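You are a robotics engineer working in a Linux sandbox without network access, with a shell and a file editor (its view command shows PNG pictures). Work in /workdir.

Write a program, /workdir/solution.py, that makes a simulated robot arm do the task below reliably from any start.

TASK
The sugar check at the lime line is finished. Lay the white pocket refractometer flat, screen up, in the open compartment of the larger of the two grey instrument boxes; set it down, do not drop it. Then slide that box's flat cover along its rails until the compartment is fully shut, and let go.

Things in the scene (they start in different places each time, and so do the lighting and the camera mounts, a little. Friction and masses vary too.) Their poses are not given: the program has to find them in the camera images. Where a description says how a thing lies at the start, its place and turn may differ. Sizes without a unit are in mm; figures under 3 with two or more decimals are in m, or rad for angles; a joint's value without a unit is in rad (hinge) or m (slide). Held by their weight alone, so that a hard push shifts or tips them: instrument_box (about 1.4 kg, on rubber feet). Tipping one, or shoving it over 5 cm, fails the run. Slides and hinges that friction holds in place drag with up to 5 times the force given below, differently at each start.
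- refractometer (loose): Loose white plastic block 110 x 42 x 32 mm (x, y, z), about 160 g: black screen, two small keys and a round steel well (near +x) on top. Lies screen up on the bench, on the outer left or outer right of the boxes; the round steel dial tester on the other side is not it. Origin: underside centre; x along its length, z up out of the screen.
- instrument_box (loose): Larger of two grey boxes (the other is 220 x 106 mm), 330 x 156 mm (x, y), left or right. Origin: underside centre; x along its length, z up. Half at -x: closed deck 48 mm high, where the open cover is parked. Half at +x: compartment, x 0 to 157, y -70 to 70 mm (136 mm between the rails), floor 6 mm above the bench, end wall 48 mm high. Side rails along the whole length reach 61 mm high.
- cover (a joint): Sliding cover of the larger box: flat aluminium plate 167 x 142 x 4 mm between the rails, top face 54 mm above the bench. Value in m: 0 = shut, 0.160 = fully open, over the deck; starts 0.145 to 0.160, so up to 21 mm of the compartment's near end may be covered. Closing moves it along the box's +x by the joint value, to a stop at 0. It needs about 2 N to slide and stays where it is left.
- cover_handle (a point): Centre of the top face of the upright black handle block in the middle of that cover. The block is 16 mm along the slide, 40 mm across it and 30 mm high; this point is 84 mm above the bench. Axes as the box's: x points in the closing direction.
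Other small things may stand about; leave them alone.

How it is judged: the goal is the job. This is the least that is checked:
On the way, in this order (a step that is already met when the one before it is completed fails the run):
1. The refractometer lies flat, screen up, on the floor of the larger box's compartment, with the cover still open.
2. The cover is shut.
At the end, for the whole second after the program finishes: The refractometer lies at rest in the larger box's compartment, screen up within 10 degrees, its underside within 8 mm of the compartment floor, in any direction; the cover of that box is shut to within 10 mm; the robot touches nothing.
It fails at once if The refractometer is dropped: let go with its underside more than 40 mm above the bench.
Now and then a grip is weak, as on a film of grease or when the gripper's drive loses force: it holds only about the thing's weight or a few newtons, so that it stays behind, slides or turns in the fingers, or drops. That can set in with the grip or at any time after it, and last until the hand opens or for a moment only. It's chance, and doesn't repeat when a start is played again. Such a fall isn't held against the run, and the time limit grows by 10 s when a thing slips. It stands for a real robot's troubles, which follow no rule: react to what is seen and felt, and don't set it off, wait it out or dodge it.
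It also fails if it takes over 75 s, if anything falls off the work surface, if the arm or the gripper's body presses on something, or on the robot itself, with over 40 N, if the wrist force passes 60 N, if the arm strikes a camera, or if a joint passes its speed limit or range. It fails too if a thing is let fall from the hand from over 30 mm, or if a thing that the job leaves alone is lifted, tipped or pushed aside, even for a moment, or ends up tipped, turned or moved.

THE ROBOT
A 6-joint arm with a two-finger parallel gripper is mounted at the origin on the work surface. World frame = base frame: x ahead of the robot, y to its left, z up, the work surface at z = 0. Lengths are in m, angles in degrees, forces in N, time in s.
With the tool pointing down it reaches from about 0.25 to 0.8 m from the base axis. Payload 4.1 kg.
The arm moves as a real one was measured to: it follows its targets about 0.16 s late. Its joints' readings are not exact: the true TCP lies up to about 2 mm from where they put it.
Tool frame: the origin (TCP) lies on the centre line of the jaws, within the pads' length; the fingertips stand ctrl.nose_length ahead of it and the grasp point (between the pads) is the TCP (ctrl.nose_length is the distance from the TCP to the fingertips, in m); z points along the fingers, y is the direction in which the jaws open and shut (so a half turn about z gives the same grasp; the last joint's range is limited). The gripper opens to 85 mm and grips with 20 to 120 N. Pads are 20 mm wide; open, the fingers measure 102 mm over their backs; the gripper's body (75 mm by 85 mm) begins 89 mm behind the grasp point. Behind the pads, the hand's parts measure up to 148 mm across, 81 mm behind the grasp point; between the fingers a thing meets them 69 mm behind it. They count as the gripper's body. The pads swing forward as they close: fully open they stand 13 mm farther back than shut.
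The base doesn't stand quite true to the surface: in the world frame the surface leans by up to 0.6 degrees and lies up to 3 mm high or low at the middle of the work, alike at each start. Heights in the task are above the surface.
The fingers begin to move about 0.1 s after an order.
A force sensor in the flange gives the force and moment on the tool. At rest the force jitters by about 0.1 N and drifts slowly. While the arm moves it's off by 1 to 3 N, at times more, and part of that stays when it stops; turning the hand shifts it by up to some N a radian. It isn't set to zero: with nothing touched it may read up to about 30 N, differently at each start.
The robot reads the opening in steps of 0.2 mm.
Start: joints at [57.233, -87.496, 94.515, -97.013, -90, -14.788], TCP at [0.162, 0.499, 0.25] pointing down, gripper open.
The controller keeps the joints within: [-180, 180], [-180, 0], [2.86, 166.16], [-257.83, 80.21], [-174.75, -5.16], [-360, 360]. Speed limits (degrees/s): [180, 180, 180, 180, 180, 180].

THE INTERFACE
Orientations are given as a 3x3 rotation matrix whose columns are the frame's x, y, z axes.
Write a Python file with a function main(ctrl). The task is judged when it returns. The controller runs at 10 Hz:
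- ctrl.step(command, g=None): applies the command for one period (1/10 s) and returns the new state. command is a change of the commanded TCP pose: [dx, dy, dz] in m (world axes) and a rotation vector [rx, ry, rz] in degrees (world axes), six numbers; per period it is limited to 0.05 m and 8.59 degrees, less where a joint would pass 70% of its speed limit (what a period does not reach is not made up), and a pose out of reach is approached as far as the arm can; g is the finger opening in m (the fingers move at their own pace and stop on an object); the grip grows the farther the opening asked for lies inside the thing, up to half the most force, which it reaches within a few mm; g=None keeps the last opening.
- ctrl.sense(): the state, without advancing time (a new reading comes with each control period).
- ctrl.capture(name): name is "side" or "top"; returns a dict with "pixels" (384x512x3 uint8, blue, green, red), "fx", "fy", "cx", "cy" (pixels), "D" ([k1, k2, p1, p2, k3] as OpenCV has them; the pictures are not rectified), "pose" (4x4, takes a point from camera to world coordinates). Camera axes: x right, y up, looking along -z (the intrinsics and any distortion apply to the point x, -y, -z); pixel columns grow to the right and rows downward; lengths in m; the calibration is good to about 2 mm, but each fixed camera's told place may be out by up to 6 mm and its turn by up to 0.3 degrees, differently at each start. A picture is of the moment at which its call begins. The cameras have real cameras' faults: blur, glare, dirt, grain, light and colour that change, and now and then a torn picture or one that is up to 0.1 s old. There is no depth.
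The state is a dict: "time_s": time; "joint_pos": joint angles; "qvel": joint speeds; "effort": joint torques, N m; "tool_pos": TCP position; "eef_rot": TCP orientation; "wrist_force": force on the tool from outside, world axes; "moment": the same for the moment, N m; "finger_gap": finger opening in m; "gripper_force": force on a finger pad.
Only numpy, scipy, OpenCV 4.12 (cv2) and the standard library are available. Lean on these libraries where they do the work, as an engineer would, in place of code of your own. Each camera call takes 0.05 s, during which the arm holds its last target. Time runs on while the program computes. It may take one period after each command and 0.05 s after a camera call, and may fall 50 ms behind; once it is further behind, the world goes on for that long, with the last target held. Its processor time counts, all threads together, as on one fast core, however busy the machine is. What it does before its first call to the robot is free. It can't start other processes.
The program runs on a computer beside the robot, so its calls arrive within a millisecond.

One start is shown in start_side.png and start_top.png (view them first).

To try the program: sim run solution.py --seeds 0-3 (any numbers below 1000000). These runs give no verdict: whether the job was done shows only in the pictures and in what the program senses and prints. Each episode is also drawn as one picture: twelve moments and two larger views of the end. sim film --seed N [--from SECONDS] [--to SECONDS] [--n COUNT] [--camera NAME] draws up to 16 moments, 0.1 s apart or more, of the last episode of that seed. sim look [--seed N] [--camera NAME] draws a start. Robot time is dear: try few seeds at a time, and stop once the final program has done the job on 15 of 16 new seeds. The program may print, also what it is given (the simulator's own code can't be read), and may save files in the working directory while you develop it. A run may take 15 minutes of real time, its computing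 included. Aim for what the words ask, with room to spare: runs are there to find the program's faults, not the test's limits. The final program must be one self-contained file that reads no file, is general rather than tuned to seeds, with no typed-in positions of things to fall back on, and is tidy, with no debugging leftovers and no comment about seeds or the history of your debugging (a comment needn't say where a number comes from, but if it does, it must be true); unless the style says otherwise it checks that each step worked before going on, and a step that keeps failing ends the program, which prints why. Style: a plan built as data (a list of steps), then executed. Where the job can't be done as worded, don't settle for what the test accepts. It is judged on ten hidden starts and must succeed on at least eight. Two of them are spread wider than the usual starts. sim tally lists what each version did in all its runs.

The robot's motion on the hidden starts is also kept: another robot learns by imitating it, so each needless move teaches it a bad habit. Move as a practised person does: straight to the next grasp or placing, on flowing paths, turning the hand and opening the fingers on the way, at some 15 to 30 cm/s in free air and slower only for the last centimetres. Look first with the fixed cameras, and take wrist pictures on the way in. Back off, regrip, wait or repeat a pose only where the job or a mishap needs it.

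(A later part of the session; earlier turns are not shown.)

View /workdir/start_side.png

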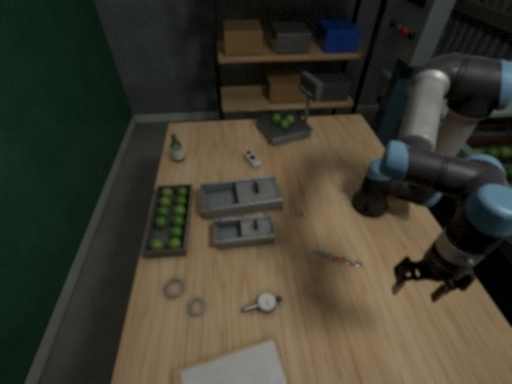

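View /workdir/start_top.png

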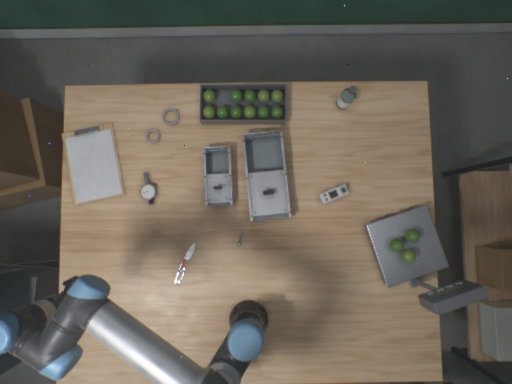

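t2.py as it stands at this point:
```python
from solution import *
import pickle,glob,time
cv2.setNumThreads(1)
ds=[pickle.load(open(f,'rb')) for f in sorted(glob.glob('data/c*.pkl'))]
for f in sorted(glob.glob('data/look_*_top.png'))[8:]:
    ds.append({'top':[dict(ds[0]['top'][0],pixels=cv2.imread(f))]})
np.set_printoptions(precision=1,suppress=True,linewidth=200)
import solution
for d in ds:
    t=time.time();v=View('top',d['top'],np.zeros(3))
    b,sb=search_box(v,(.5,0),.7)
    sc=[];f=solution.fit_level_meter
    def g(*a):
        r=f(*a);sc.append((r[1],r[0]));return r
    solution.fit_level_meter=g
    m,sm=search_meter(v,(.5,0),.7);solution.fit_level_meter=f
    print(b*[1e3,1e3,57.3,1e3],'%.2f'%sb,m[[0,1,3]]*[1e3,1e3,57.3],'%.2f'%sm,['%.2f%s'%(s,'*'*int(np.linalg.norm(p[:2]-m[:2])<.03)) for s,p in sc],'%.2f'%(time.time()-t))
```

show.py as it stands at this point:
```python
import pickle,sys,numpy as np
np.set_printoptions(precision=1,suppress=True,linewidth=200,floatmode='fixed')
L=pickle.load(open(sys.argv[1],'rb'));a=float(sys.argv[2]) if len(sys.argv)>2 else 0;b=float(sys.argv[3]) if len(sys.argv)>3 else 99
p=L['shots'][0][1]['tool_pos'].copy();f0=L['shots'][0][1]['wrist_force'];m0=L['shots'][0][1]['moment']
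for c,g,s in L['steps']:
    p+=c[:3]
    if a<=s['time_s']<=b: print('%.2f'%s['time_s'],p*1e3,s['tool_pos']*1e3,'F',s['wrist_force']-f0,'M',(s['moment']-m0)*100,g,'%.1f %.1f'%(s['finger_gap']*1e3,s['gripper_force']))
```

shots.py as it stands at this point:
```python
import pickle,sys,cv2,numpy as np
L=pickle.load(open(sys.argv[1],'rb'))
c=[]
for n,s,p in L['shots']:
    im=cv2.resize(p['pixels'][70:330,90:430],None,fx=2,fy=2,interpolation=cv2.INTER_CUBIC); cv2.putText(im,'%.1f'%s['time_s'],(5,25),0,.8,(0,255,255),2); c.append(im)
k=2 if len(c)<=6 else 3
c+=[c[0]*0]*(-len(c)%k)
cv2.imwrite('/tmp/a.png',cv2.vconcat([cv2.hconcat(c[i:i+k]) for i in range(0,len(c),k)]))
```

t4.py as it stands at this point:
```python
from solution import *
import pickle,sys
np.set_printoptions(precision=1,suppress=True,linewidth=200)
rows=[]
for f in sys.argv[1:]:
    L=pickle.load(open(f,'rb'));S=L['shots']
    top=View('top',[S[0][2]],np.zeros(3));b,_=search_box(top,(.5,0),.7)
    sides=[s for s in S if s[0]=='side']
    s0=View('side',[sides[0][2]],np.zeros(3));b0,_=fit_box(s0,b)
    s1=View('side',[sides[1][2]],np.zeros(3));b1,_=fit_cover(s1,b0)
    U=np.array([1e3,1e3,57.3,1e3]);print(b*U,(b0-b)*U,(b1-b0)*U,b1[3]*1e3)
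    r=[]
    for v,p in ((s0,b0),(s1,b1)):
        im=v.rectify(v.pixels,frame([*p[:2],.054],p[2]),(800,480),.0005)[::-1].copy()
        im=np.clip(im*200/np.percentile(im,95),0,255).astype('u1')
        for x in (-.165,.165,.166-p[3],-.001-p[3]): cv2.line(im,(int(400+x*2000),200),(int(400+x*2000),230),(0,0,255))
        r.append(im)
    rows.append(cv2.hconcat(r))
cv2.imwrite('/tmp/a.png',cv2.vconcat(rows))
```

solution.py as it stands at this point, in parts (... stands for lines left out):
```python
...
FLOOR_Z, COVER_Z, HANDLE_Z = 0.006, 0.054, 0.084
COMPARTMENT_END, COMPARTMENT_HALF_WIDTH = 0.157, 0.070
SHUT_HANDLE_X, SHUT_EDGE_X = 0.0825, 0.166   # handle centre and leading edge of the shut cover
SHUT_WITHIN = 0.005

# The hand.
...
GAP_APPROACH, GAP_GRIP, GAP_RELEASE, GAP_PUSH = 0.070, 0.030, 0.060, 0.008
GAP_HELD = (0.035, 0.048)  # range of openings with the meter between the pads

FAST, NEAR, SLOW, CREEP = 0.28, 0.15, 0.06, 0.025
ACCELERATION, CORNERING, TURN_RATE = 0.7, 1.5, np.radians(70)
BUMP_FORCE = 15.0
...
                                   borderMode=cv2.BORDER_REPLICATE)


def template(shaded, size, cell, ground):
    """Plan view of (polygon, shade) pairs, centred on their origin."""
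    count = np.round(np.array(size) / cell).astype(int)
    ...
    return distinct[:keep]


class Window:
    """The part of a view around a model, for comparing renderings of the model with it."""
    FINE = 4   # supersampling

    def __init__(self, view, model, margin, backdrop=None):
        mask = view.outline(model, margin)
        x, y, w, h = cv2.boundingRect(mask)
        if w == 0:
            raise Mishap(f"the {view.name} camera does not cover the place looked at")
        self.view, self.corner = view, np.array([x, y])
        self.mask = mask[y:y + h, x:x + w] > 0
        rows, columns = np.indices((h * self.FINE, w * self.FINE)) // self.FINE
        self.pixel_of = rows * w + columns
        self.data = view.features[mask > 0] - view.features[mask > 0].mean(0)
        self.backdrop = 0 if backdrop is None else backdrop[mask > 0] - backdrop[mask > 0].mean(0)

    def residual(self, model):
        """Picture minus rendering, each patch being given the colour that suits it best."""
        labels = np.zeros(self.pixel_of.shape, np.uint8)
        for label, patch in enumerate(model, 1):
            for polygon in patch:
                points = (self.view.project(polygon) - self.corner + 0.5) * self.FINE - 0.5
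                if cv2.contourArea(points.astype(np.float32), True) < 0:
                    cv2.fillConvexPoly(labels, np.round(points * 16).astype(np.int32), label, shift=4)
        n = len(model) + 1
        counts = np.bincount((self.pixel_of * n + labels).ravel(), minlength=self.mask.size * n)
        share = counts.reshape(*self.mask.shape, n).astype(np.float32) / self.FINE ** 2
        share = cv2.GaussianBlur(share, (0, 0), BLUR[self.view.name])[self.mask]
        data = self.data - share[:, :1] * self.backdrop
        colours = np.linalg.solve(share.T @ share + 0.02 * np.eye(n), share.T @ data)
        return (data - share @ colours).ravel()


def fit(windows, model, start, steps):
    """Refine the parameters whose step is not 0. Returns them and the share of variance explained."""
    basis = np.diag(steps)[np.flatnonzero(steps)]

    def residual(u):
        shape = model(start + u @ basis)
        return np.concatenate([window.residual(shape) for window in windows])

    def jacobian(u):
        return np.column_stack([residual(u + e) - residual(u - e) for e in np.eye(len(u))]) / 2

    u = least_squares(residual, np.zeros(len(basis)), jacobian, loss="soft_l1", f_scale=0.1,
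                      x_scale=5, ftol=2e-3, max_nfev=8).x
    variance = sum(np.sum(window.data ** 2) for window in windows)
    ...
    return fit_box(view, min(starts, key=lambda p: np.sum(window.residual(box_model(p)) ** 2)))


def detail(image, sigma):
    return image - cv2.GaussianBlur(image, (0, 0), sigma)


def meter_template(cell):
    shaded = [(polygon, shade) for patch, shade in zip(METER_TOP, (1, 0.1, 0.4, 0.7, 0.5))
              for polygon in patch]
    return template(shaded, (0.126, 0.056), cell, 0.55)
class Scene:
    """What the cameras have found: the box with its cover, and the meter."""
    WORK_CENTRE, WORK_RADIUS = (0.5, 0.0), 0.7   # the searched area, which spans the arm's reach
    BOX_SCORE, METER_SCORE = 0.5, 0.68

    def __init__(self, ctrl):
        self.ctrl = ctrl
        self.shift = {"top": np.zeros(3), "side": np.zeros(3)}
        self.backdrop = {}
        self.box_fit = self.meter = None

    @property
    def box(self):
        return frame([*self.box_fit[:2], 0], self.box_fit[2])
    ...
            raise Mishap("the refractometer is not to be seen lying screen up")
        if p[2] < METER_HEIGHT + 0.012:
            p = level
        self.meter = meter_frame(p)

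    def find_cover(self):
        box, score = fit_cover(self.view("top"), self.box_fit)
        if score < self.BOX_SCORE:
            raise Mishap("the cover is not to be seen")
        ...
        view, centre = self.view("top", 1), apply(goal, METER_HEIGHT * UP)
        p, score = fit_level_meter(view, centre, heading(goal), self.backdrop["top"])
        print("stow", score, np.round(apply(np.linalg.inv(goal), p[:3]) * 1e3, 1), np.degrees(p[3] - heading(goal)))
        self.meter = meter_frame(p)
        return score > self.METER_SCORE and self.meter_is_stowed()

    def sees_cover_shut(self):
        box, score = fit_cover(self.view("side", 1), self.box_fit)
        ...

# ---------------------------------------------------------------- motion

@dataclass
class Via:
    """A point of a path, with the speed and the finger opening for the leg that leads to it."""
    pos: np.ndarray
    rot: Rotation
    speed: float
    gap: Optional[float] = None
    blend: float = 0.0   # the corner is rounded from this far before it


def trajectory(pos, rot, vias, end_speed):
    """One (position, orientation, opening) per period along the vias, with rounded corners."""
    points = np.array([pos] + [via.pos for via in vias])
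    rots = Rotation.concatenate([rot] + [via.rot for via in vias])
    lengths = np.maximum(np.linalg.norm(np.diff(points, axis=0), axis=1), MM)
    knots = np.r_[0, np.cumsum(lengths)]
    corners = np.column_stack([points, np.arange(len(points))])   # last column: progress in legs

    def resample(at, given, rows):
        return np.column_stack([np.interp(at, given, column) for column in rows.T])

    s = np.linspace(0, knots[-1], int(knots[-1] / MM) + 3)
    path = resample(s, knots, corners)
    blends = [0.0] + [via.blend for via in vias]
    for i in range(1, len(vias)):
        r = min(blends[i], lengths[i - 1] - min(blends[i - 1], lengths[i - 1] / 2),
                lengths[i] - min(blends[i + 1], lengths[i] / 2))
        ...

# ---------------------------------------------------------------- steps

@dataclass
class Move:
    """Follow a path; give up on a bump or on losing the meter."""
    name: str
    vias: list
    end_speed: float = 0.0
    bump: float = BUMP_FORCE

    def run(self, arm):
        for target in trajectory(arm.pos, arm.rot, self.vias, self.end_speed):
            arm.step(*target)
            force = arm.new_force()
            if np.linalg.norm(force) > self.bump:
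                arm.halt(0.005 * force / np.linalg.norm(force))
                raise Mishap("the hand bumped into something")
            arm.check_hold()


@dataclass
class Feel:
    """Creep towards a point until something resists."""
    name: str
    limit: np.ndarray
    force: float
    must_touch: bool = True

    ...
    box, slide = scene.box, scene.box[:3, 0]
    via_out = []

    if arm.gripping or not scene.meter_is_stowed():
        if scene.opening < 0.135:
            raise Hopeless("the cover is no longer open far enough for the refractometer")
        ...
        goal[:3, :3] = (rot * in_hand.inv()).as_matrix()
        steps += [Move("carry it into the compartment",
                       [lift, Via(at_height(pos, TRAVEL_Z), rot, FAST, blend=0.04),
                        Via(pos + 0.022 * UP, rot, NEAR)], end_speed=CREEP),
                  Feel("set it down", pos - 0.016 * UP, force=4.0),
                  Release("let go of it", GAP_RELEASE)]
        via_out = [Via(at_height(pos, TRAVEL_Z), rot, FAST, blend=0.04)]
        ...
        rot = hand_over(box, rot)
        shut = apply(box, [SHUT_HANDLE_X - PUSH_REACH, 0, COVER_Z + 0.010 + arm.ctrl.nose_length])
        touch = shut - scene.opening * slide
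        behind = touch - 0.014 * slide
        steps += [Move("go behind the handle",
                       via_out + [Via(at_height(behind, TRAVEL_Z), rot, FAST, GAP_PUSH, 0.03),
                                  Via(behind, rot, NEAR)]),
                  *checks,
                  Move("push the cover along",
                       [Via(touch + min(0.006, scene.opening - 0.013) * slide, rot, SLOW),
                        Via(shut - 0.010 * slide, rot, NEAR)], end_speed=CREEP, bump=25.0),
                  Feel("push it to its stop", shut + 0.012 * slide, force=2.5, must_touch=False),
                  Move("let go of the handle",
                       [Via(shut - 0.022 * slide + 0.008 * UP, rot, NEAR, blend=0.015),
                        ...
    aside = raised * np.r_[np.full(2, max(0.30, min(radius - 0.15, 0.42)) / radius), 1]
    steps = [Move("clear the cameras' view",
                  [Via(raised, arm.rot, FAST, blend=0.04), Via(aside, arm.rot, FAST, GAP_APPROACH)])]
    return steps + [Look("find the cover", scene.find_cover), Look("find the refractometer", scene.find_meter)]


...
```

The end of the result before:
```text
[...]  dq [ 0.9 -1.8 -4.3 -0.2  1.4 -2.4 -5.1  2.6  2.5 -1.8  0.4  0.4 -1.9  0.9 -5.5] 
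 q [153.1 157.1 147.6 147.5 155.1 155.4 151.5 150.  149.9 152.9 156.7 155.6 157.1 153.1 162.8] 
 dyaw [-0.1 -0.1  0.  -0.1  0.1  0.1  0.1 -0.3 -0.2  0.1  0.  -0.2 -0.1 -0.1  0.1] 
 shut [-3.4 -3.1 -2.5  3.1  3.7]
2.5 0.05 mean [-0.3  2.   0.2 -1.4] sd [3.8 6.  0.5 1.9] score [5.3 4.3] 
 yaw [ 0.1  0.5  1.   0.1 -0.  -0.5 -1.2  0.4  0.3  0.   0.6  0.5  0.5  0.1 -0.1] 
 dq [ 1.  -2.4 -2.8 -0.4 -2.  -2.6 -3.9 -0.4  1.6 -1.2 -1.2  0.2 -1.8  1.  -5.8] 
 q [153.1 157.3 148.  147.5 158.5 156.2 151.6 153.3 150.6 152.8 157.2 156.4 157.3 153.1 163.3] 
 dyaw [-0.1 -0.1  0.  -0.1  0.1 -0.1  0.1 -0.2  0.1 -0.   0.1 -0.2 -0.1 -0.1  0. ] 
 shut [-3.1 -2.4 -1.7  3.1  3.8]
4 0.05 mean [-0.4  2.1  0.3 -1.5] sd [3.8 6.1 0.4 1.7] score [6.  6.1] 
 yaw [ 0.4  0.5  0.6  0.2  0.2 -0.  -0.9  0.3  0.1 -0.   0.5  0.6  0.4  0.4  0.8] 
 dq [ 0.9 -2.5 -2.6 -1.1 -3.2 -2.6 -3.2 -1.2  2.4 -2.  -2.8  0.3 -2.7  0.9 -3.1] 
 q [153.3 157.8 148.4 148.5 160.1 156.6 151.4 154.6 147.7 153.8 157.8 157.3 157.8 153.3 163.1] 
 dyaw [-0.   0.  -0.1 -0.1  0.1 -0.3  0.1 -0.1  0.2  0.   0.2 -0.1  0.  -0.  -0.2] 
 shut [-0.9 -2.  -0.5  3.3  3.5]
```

```bash
cd /workdir; python3 - <<'E'
s=open('solution.py').read()
def rep(a,b):
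    global s
    assert s.count(a)==1,a
    s=s.replace(a,b)
rep('''def detail(image, sigma):
    return image - cv2.GaussianBlur(image, (0, 0), sigma)


''','')
rep('''def template(shaded''','''def detail(image, sigma):
    """The image without its broad shading."""
    return image - cv2.GaussianBlur(image, (0, 0), sigma)


def template(shaded''')
a=s.index('class Window'); b=s.index('def fit(')
s=s[:a]+'''class Window:
    """The part of a view around a model, for comparing renderings of the model with it."""
    FINE = 4      # supersampling
    SHADING = 4   # pixels; broader changes are taken for shadows and ignored

    def __init__(self, view, model, margin, backdrop=None):
        mask = view.outline(model, margin)
        x, y, w, h = cv2.boundingRect(mask)
        if min(w, h) < 2:
            raise Mishap(f"the {view.name} camera does not cover the place looked at")
        crop = np.s_[y:y + h, x:x + w]
        self.view, self.corner, self.mask = view, np.array([x, y]), mask[crop] > 0
        rows, columns = np.indices((h * self.FINE, w * self.FINE)) // self.FINE
        self.pixel_of = rows * w + columns
        self.data = self.sample(view.features[crop])
        self.backdrop = None if backdrop is None else backdrop[crop] - backdrop[crop].mean((0, 1))

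    def sample(self, image):
        return detail(image, self.SHADING)[self.mask]

    def residual(self, model):
        """Picture minus rendering, each patch being given the colour that suits it best."""
        labels = np.zeros(self.pixel_of.shape, np.uint8)
        for label, patch in enumerate(model, 1):
            for polygon in patch:
                points = (self.view.project(polygon) - self.corner + 0.5) * self.FINE - 0.5
                if cv2.contourArea(points.astype(np.float32), True) < 0:   # faces the camera
                    cv2.fillConvexPoly(labels, np.round(points * 16).astype(np.int32), label, shift=4)
        n = len(model) + 1
        counts = np.bincount((self.pixel_of * n + labels).ravel(), minlength=self.mask.size * n)
        shares = counts.reshape(*self.mask.shape, n).astype(np.float32) / self.FINE ** 2
        shares = cv2.GaussianBlur(shares, (0, 0), BLUR[self.view.name])
        data = self.data
        if self.backdrop is not None:
            data = data - self.sample(shares[..., :1] * self.backdrop)
        basis = self.sample(shares)
        colours = np.linalg.solve(basis.T @ basis + 0.02 * np.eye(n), basis.T @ data)
        return (data - basis @ colours).ravel()


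'''+s[b:]
rep('f_scale=0.1','f_scale=0.05')
rep('METER_SCORE = 0.5,','METER_SCORE = 0.4,')
rep('SHUT_WITHIN = 0.005','SHUT_WITHIN = 0.008        # as closely as the side camera can tell')
rep('FAST, NEAR, SLOW, CREEP = 0.28, 0.15, 0.06, 0.025','FAST, NEAR, SLOW, CREEP, TOUCH = 0.28, 0.15, 0.06, 0.025, 0.013')
a=s.index('@dataclass\nclass Feel'); b=s.index('@dataclass\nclass Grip')
s=s[:a]+'''@dataclass
class Feel:
    """Creep to where a contact is expected, and up to beyond past it, until it is felt."""
    name: str
    expected: np.ndarray
    beyond: float
    force: float
    must_touch: bool = True

    def run(self, arm):
        left = np.linalg.norm(self.expected - arm.pos)
        direction = (self.expected - arm.pos) / left
        while left > -self.beyond:
            left -= PERIOD * (CREEP if left > 0.003 else TOUCH)
            arm.step(self.expected - left * direction)
            if -arm.new_force() @ direction > self.force:
                print(self.name, "left", (self.expected - arm.state["tool_pos"]) @ direction * 1e3)
                arm.halt(-0.5 * MM * direction)
                return
            arm.check_hold()
        if self.must_touch:
            raise Mishap("nothing was touched")


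'''+s[b:]
rep('Via(pos + 0.022 * UP, rot, NEAR)]','Via(pos + 0.019 * UP, rot, NEAR)]')
rep('Feel("set it down", pos - 0.016 * UP, force=4.0)','Feel("set it down", pos, beyond=0.016, force=4.0)')
rep('''Feel("push it to its stop", shut + 0.012 * slide, force=2.5, must_touch=False)''','''Feel("push it to its stop", shut, beyond=0.011, force=stop_force, must_touch=False)''')
rep('''        behind = touch - 0.014 * slide
''','''        behind = touch - 0.014 * slide
        # On a short push the cover's own drag sets in only during the creep.
        stop_force = 2.5 if scene.opening > 0.03 else 11.0
''')
rep('''        self.box_fit = self.meter = None
''','''        self.box_fit = self.meter = None
        self.stowed = False
''')
rep('''        self.meter = meter_frame(p)

    def find_cover''','''        self.meter = meter_frame(p)
        self.stowed = self.meter_is_stowed()

    def find_cover''')
rep('''        return score > self.METER_SCORE and self.meter_is_stowed()
''','''        self.stowed = score > self.METER_SCORE and self.meter_is_stowed()
        return self.stowed
''')
rep('if arm.gripping or not scene.meter_is_stowed():','if not scene.stowed:')
rep('''    return steps + [Look("find the cover", scene.find_cover), Look("find the refractometer", scene.find_meter)]''','''    steps.append(Look("find the cover", scene.find_cover))
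    if not scene.stowed:
        steps.append(Look("find the refractometer", scene.find_meter))
    return steps''')
open('solution.py','w').write(s)
E
OMP_NUM_THREADS=1 python3 t2.py | cut -c1-75; cat solution.py wrap.txt > dev.py; sim run dev.py --seeds 5-10
```

```text
[ 482.7 -120.9    9.4  153.4] 0.76 [ 446.7 -327.4  265.3] 0.94 ['0.94*', '0
[607.1 126.2 349.7 156.4] 0.60 [600.9 294.1 341.3] 0.93 ['0.93*', '0.68*', 
[525.  155.5 355.9 148.6] 0.69 [ 550.3 -313.2  270.1] 0.91 ['0.91*', '0.59*
[501.3 -25.    7.6 148.3] 0.73 [628.3 310.9 209.5] 0.89 ['0.89*', '0.64*', 
[541.9 129.4 350.4 156.8] 0.66 [503.8 325.  169.5] 0.89 ['0.89*', '0.62*', 
[ 466.6 -220.4    1.7  157.2] 0.70 [ 533.6 -389.5  345.5] 0.92 ['0.92*', '0
[487.7  44.9 352.7 153. ] 0.71 [448.2 264.  269.1] 0.92 ['0.92*', '0.55', '
[ 581.7 -111.    -0.4  156. ] 0.68 [ 533.6 -328.5  281.2] 0.94 ['0.94*', '0
[600.4 242.4  -0.  152.1] 0.67 [ 447.1 -364.3  213.7] 0.94 ['0.94*', '0.70*
[530.5  29.7   4.7 156.6] 0.66 [560.2 265.5  77.6] 0.93 ['0.93*', '0.74*', 
[494.8 110.7  -1.4 153.7] 0.71 [439.6 276.7  39.8] 0.90 ['0.90*', '0.67*', 
[ 495.3 -222.4   -1.7  151.8] 0.74 [473.6 268.5 120.3] 0.93 ['0.93*', '0.66
[545.4 -26.8  -0.1 157. ] 0.70 [453.2 412.2 132.2] 0.92 ['0.92*', '0.70*', 
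[560.9 130.3   4.2 158.3] 0.71 [ 476.8 -299.1  185.2] 0.89 ['0.89*', '0.65*
[496.  172.2 352.7 157.4] 0.60 [620.5 310.7 191.8] 0.92 ['0.92*', '0.66*', 
[520.  204.9   3.6 161. ] 0.71 [ 560.5 -304.8  298.6] 0.94 ['0.94*', '0.70*
[ 475.7 -124.6    4.5  149.7] 0.66 [ 379.4 -345.4  325.3] 0.93 ['0.93*', '0
[577.7 -62.1   8.5 163. ] 0.63 [ 466.3 -331.8  245.1] 0.93 ['0.93*', '0.70*
[549.7  48.4  10.7 160.6] 0.71 [ 494.7 -497.1   87.1] 0.93 ['0.93*', '0.67*
[551.1 108.5  -1.9 153.6] 0.64 [610.3 267.7  60.8] 0.92 ['0.92*', '0.75*', 
[ 453.3 -198.   353.6  157.5] 0.73 [ 534.1 -380.4  221.7] 0.91 ['0.91*', '0
[483.6  95.2 354.2 150. ] 0.68 [ 554.6 -284.   298.1] 0.93 ['0.93*', '0.66*
[587.6  52.2   4.4 154. ] 0.63 [ 558.3 -381.3   98.9] 0.91 ['0.91*', '0.70*
[566.1 172.2   2.9 155. ] 0.66 [ 461.4 -396.6  147.6] 0.93 ['0.93*', '0.70*
[584.3  43.7 355.3 156.5] 0.71 [ 490.5 -486.7  101.8] 0.91 ['0.91*', '0.59'
[477.8 -78.2 354.6 150.9] 0.60 [ 493.5 -488.6   50.5] 0.91 ['0.91*', '0.65*
seed 5: ran (14.27 s, 0.47 s of it while the program computed)
  peaks (forces smoothed over 0.04 s; joint_speed as a share of its limit): {'wrist_N': 26.93, 'joint_speed': 0.22}
  printed:
    set it down left 2.101325755103446
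    stow 0.9079746480740188 [ 0.8 -1.5 32. ] -0.5198242803006143
    push it to its stop left 1.5171742454112718
    shut 0.6377812649893548 -1.324516081315572 [ 0.8 -2.6]
    Done: the refractometer is in the box and the cover is shut.
    logs/917228.pkl
seed 6: ran (15.98 s, 0.58 s of it while the program computed)
  peaks (forces smoothed over 0.04 s; joint_speed as a share of its limit): {'wrist_N': 17.86, 'joint_speed': 0.23}
  printed:
    set it down left -0.11792430492318234
    stow 0.9257088479643808 [ 3.2 -1.5 32. ] -0.2679943561748896
    push it to its stop left 0.07992971604593059
    shut 0.6536400428103747 -0.41197495121713656 [ 0.2 -0. ]
    Done: the refractometer is in the box and the cover is shut.
    logs/549253.pkl
seed 7: ran (21.63 s, 0.93 s of it while the program computed)
  peaks (forces smoothed over 0.04 s; joint_speed as a share of its limit): {'wrist_N': 14.53, 'joint_speed': 0.38}
  printed:
    set it down left 1.1896406788527714
    stow 0.9122195333057895 [-0.5 -0.8 32. ] 0.24621682165155445
    shut 0.5241301733459006 153.36198721015114 [ 0.7 -1.5]
    shut 0.5187710129446552 153.56229895574393 [ 0.8 -1.7]
    13.0 s, see that the cover is shut: the camera does not confirm it
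    14.3 s, find the cover: the cover is not to be seen
    push it to its stop left 1.262582292533266
    shut 0.5166357282679408 -3.347233959174371 [-1.6 -1. ]
    Done: the refractometer is in the box and the cover is shut.
    logs/498202.pkl
seed 8: ran (14.93 s, 0.73 s of it while the program computed)
  peaks (forces smoothed over 0.04 s; joint_speed as a share of its limit): {'wrist_N': 20.17, 'joint_speed': 0.24}
  printed:
    set it down left 0.5053752139664996
    stow 0.9109131949779012 [ 1.3 -2.6 32. ] 0.4821802177792256
    push it to its stop left 1.5231424770329538
    shut 0.6332089162333707 10.750603248254414 [ 2.9 -0.1]
    shut 0.6330049678423281 10.52727596460526 [ 2.8 -0.3]
    11.9 s, see that the cover is shut: the camera does not confirm it
    Done: the refractometer is in the box and the cover is shut.
    logs/051979.pkl
seed 9: ran (15.03 s, 0.53 s of it while the program computed)
  peaks (forces smoothed over 0.04 s; joint_speed as a share of its limit): {'wrist_N': 17.59, 'joint_speed': 0.46}
  printed:
    set it down left -0.14400318411205912
    stow 0.9168325633659816 [-1.7  6.7 32. ] -0.7234288388973715
    push it to its stop left 5.024064301732336
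    shut 0.6864937587734407 2.25620038142024 [ 0.1 -1.6]
    Done: the refractometer is in the box and the cover is shut.
    logs/830626.pkl
seed 10: ran (15.31 s, 0.51 s of it while the program computed)
  peaks (forces smoothed over 0.04 s; joint_speed as a share of its limit): {'wrist_N': 16.75, 'joint_speed': 0.31}
  printed:
    set it down left -0.07049850194005072
    stow 0.9044897740006956 [-4.3 -4.6 32. ] 0.30641303154547495
    push it to its stop left 1.346110234571485
    shut 0.614782756565737 -1.227505098766558 [-1.9 -1.4]
    Done: the refractometer is in the box and the cover is shut.
    logs/667994.pkl
seed 5 drawn, picture: /workdir/pics/film_22_5.png
seed 6 drawn, picture: /workdir/pics/film_22_6.png
seed 7 drawn, picture: /workdir/pics/film_22_7.png
seed 8 drawn, picture: /workdir/pics/film_22_8.png
seed 9 drawn, picture: /workdir/pics/film_22_9.png
seed 10 drawn, picture: /workdir/pics/film_22_10.png
6 run
```

View /workdir/pics/film_22_7.png

```bash
cd /workdir; python3 show.py logs/498202.pkl 9 13; python3 show.py logs/498202.pkl 16 18.5;python3 shots.py logs/498202.pkl; cp /tmp/a.png /tmp/b.png; python3 t4.py logs/498202.pkl logs/051979.pkl
```

View /tmp/b.png

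View /tmp/a.png

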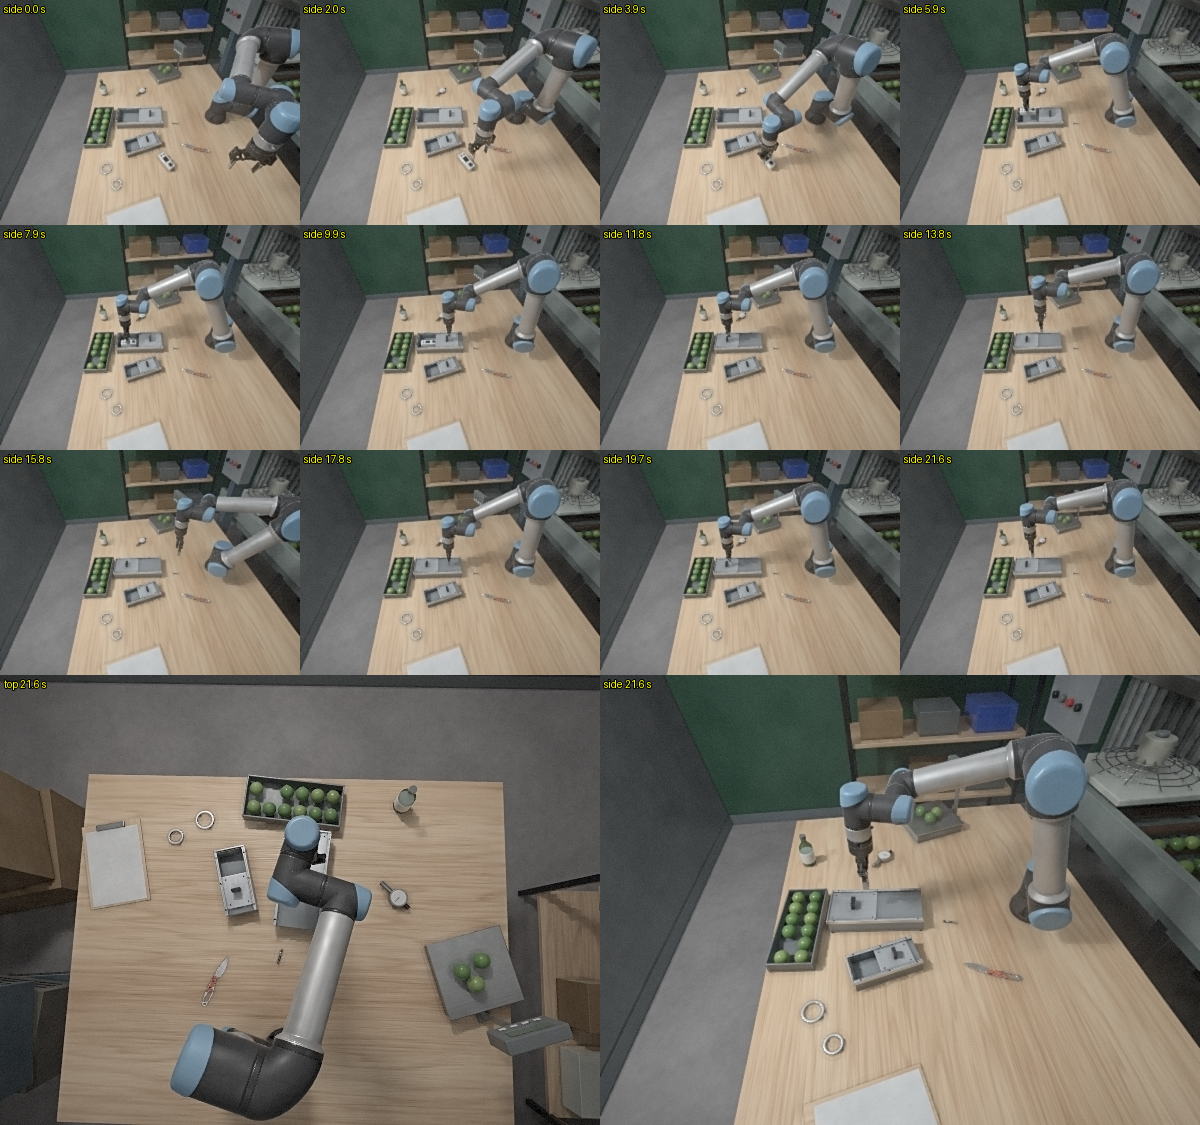

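```text
9.04 [451.9 -31.4  86.3] [454.2 -31.7 103.5] F [-2.6  0.4  0.5] M [-0.6 11.7 13.8] None 8.1 0.0
9.14 [451.9 -31.4  83.0] [452.5 -31.5  92.7] F [-1.6  0.1 -0.2] M [-1.8  9.6 13.9] None 8.1 0.0
9.29 [455.0 -31.7  83.0] [452.2 -31.4  84.9] F [-2.8  0.1 -0.2] M [-0.9 10.8 14.6] None 8.1 0.0
9.39 [460.8 -32.3  83.0] [454.2 -31.6  83.5] F [-3.3  0.5  0.1] M [-0.8 11.7 14.2] None 8.1 0.0
9.49 [466.6 -32.9  83.0] [458.4 -32.0  83.2] F [-3.1  0.2  0.7] M [-0.3 10.7 13.7] None 8.1 0.0
9.59 [472.4 -33.5  83.0] [463.7 -32.6  83.1] F [-3.1  1.1 -0.1] M [-0.4  8.3 13.5] None 8.1 0.0
9.69 [482.3 -34.5  83.0] [469.4 -33.2  83.0] F [-11.6   1.4   7.2] M [ 24.7 246.0  10.1] None 8.1 3.9
9.79 [496.6 -35.9  83.0] [477.7 -34.1  83.0] F [-11.1   1.4   4.4] M [ 21.2 243.6   9.9] None 8.1 3.9
9.89 [511.0 -37.4  83.0] [489.5 -35.2  83.0] F [-10.4   1.3   3.5] M [ 24.5 243.8   9.3] None 8.1 4.0
9.99 [525.4 -38.8  83.0] [503.0 -36.6  82.9] F [-10.4   1.5   3.0] M [ 24.9 243.1   9.7] None 8.1 4.0
10.09 [539.8 -40.3  83.0] [517.2 -38.1  82.9] F [-10.9   1.0   2.2] M [ 22.5 243.8   9.1] None 8.1 4.0
10.19 [554.2 -41.8  83.0] [531.5 -39.6  82.9] F [-11.3   0.9   1.8] M [ 19.1 243.8   9.4] None 8.1 4.0
10.29 [568.6 -43.2  83.0] [545.9 -41.0  82.8] F [-11.2   1.7   2.0] M [ 16.9 243.9  10.2] None 8.1 4.0
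10.39 [583.0 -44.7  83.0] [560.3 -42.5  82.8] F [-11.7   0.2   2.0] M [ 13.9 244.7   9.5] None 8.1 4.0
10.49 [597.4 -46.2  83.0] [574.6 -43.9  82.7] F [-10.7   0.5   1.0] M [ 11.9 244.8   9.6] None 8.1 4.0
10.59 [609.5 -47.4  83.0] [588.9 -45.4  82.7] F [-10.2   0.9   1.5] M [  9.5 239.5  10.2] None 8.1 3.9
10.69 [615.1 -48.0  83.0] [601.4 -46.6  82.6] F [-10.7   0.9   1.5] M [  6.9 226.7   9.8] None 8.1 3.8
10.79 [617.6 -48.2  83.0] [609.8 -47.5  82.6] F [-10.0   0.3   1.7] M [  1.9 220.7   9.7] None 8.1 3.7
10.89 [620.1 -48.5  83.0] [614.6 -48.0  82.7] F [-10.3   0.6   1.9] M [ -2.0 222.1   8.8] None 8.1 3.6
10.99 [622.6 -48.7  83.0] [617.8 -48.3  82.7] F [-9.6  0.6  1.6] M [ -4.0 223.3   9.7] None 8.1 3.6
11.09 [623.9 -48.9  83.0] [620.4 -48.6  82.7] F [-9.8  0.1  1.1] M [ -4.7 221.8   9.3] None 8.1 3.6
11.19 [625.2 -49.0  83.0] [622.3 -48.8  82.7] F [-10.2   0.5   1.6] M [ -5.3 222.0   9.7] None 8.1 3.6
11.29 [626.5 -49.1  83.0] [623.7 -48.9  82.6] F [-12.4   0.1   2.5] M [  4.1 291.3   9.3] None 8.1 4.8
11.39 [627.8 -49.3  83.0] [625.0 -49.0  82.7] F [-10.6   0.9   1.8] M [ 14.5 248.1  10.5] None 8.1 4.1
11.49 [629.1 -49.4  83.0] [626.3 -49.1  82.7] F [-10.6   0.9   1.9] M [ 18.7 247.7  11.6] None 8.1 4.1
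11.59 [630.4 -49.5  83.0] [627.6 -49.2  82.7] F [-10.8   0.4   1.7] M [ 19.7 246.9  11.3] None 8.1 4.1
11.69 [631.7 -49.7  83.0] [628.9 -49.3  82.7] F [-11.0   0.9   1.9] M [ 22.4 247.3  11.8] None 8.1 4.0
11.79 [633.0 -49.8  83.0] [630.2 -49.5  82.7] F [-10.6   0.7   1.4] M [ 21.4 246.6  11.9] None 8.1 4.0
11.89 [634.2 -49.9  83.0] [631.5 -49.6  82.6] F [-11.2   1.4   1.4] M [ 22.3 246.0  11.1] None 8.1 4.0
11.99 [635.5 -50.1  83.0] [632.8 -49.8  82.7] F [-10.5   1.2   1.5] M [ 22.4 244.5  11.4] None 8.1 4.0
12.09 [636.8 -50.2  83.0] [634.1 -49.9  82.6] F [-10.7   1.0   1.8] M [ 22.1 244.5  12.0] None 8.1 4.0
12.19 [634.0 -49.9  83.7] [635.1 -50.0  82.7] F [-9.0  0.6  0.2] M [ 17.6 203.6  11.7] None 8.1 3.4
12.29 [625.5 -49.0  85.7] [634.0 -49.9  83.3] F [-1.7 -0.1 -0.3] M [-2.4 -3.6 14.5] None 8.1 0.0
12.39 [612.8 -47.7  89.2] [628.2 -49.3  84.9] F [-1.9  0.5 -0.1] M [-1.9 -1.9 14.3] None 8.1 0.0
12.49 [602.8 -46.7  98.8] [618.4 -48.3  88.2] F [-2.5  0.4 -0.6] M [-0.6  5.6 14.6] None 8.1 0.0
12.59 [598.5 -46.3 117.2] [608.6 -47.3  95.7] F [-2.6  0.2 -2.4] M [ 0.1 12.2 14.3] None 8.1 0.0
12.69 [594.9 -45.9 137.2] [602.0 -46.7 109.6] F [-3.1  0.8 -0.8] M [ 0.1  9.0 14.2] None 8.1 0.0
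12.79 [592.3 -45.7 151.5] [597.6 -46.3 127.1] F [-2.9  0.0 -0.1] M [-1.3  7.1 14.0] None 8.1 0.0
12.89 [590.8 -45.5 160.2] [594.5 -46.0 142.8] F [-3.1  0.3  0.8] M [-0.8  8.4 14.2] None 8.1 0.0
12.99 [590.3 -45.4 163.0] [592.3 -45.7 154.0] F [-2.5  0.5  0.1] M [-0.7  6.9 14.3] None 8.1 0.0
16.09 [325.7 -24.5 174.3] [308.2 -23.6 180.3] F [-3.9 -0.2  0.5] M [-0.3 17.4 13.7] 0.008 41.6 0.0
16.19 [346.4 -25.6 167.6] [320.1 -24.4 176.6] F [-3.3  0.7 -0.4] M [-0.8 16.6 13.7] 0.008 26.5 0.0
16.29 [371.4 -26.9 159.5] [337.5 -25.5 171.2] F [-3.7  0.1 -0.4] M [-0.9 16.7 13.7] 0.008 11.5 0.0
16.39 [396.4 -28.2 151.3] [359.5 -26.8 164.3] F [-3.2  0.1  0.5] M [-1.7 11.5 14.0] 0.008 8.1 0.0
16.49 [421.3 -29.6 143.2] [383.5 -28.2 156.6] F [-2.3 -0.1  1.1] M [-1.2  8.5 14.5] 0.008 8.1 0.0
16.59 [440.8 -30.6 134.5] [407.7 -29.4 148.4] F [-2.3 -0.4  0.5] M [-2.0  2.1 13.9] 0.008 8.1 0.0
16.69 [450.9 -31.1 122.8] [428.7 -30.4 139.5] F [-1.1  0.8  1.0] M [-1.7 -4.8 13.7] None 8.1 0.0
16.79 [455.1 -31.4 109.4] [443.0 -31.0 128.6] F [-1.5 -0.3  0.5] M [-2.1 -4.5 15.0] None 8.1 0.0
16.89 [455.6 -31.4  95.5] [450.9 -31.3 116.0] F [-2.1 -0.4  0.5] M [-0.8 -0.5 14.1] None 8.1 0.0
16.99 [455.6 -31.4  86.1] [454.1 -31.4 102.9] F [-2.4 -0.2  0.2] M [-2.3  3.2 14.6] None 8.1 0.0
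17.09 [455.6 -31.4  83.0] [455.1 -31.4  92.3] F [-1.9  0.3 -0.0] M [-2.1  5.6 14.3] None 8.1 0.0
17.19 [458.6 -31.7  83.0] [455.6 -31.4  86.3] F [-2.6  0.0  0.4] M [-1.5  9.6 14.0] None 8.1 0.0
17.29 [464.2 -32.2  83.0] [457.7 -31.6  84.0] F [-2.6 -0.1  0.8] M [-1.9 11.3 14.2] None 8.1 0.0
17.39 [469.8 -32.7  83.0] [461.9 -32.0  83.3] F [-3.1 -0.1  0.2] M [-0.6  9.2 14.2] None 8.1 0.0
17.49 [475.4 -33.2  83.0] [467.0 -32.5  83.2] F [-2.9 -0.2 -1.0] M [-0.8  7.3 13.9] None 8.1 0.0
17.59 [484.1 -34.1  83.0] [472.7 -33.0  83.1] F [-3.3  0.2  0.3] M [-0.2 11.0 14.0] None 8.1 0.0
17.69 [497.7 -35.3  83.0] [480.5 -33.8  83.1] F [-3.4 -0.2 -0.1] M [-0.4 14.4 14.4] None 8.1 0.0
17.79 [511.7 -36.6  83.0] [491.7 -34.8  83.2] F [-3.0  0.9 -0.6] M [-0.2 10.8 13.3] None 8.1 0.0
17.89 [525.7 -37.9  83.0] [504.7 -36.1  83.2] F [-2.7  0.7 -0.4] M [-0.8  8.1 13.6] None 8.1 0.0
17.99 [539.7 -39.2  83.0] [518.4 -37.4  83.2] F [-2.5 -0.2  0.9] M [-2.0  8.5 14.3] None 8.1 0.0
18.09 [553.7 -40.5  83.0] [532.4 -38.7  83.2] F [-2.8  0.7 -0.4] M [-2.0  7.4 14.2] None 8.1 0.0
18.19 [567.7 -41.9  83.0] [546.3 -40.0  83.2] F [-2.6  0.2 -0.4] M [-1.9  7.9 14.4] None 8.1 0.0
18.29 [581.7 -43.2  83.0] [560.3 -41.3  83.2] F [-3.6 -0.4 -0.4] M [ 0.1  7.8 14.0] None 8.1 0.0
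18.39 [595.7 -44.5  83.0] [574.3 -42.6  83.2] F [-3.2  0.4  0.4] M [-1.3  8.0 13.7] None 8.1 0.0
18.49 [609.7 -45.8  83.0] [588.4 -43.9  83.2] F [-2.9  0.7  0.2] M [-0.4  7.8 13.4] None 8.1 0.0
[561.8 -43.3 354.2 160.1] [-0.1  4.7  1.4 -1.8] [-0.6 -1.3  0.1 -6.3] 152.00709085703582
[562.1 206.    5.6 157.3] [ 1.3  0.1 -0.1  2.4] [   2.9   -0.3    1.4 -149. ] 10.698329779253195
```

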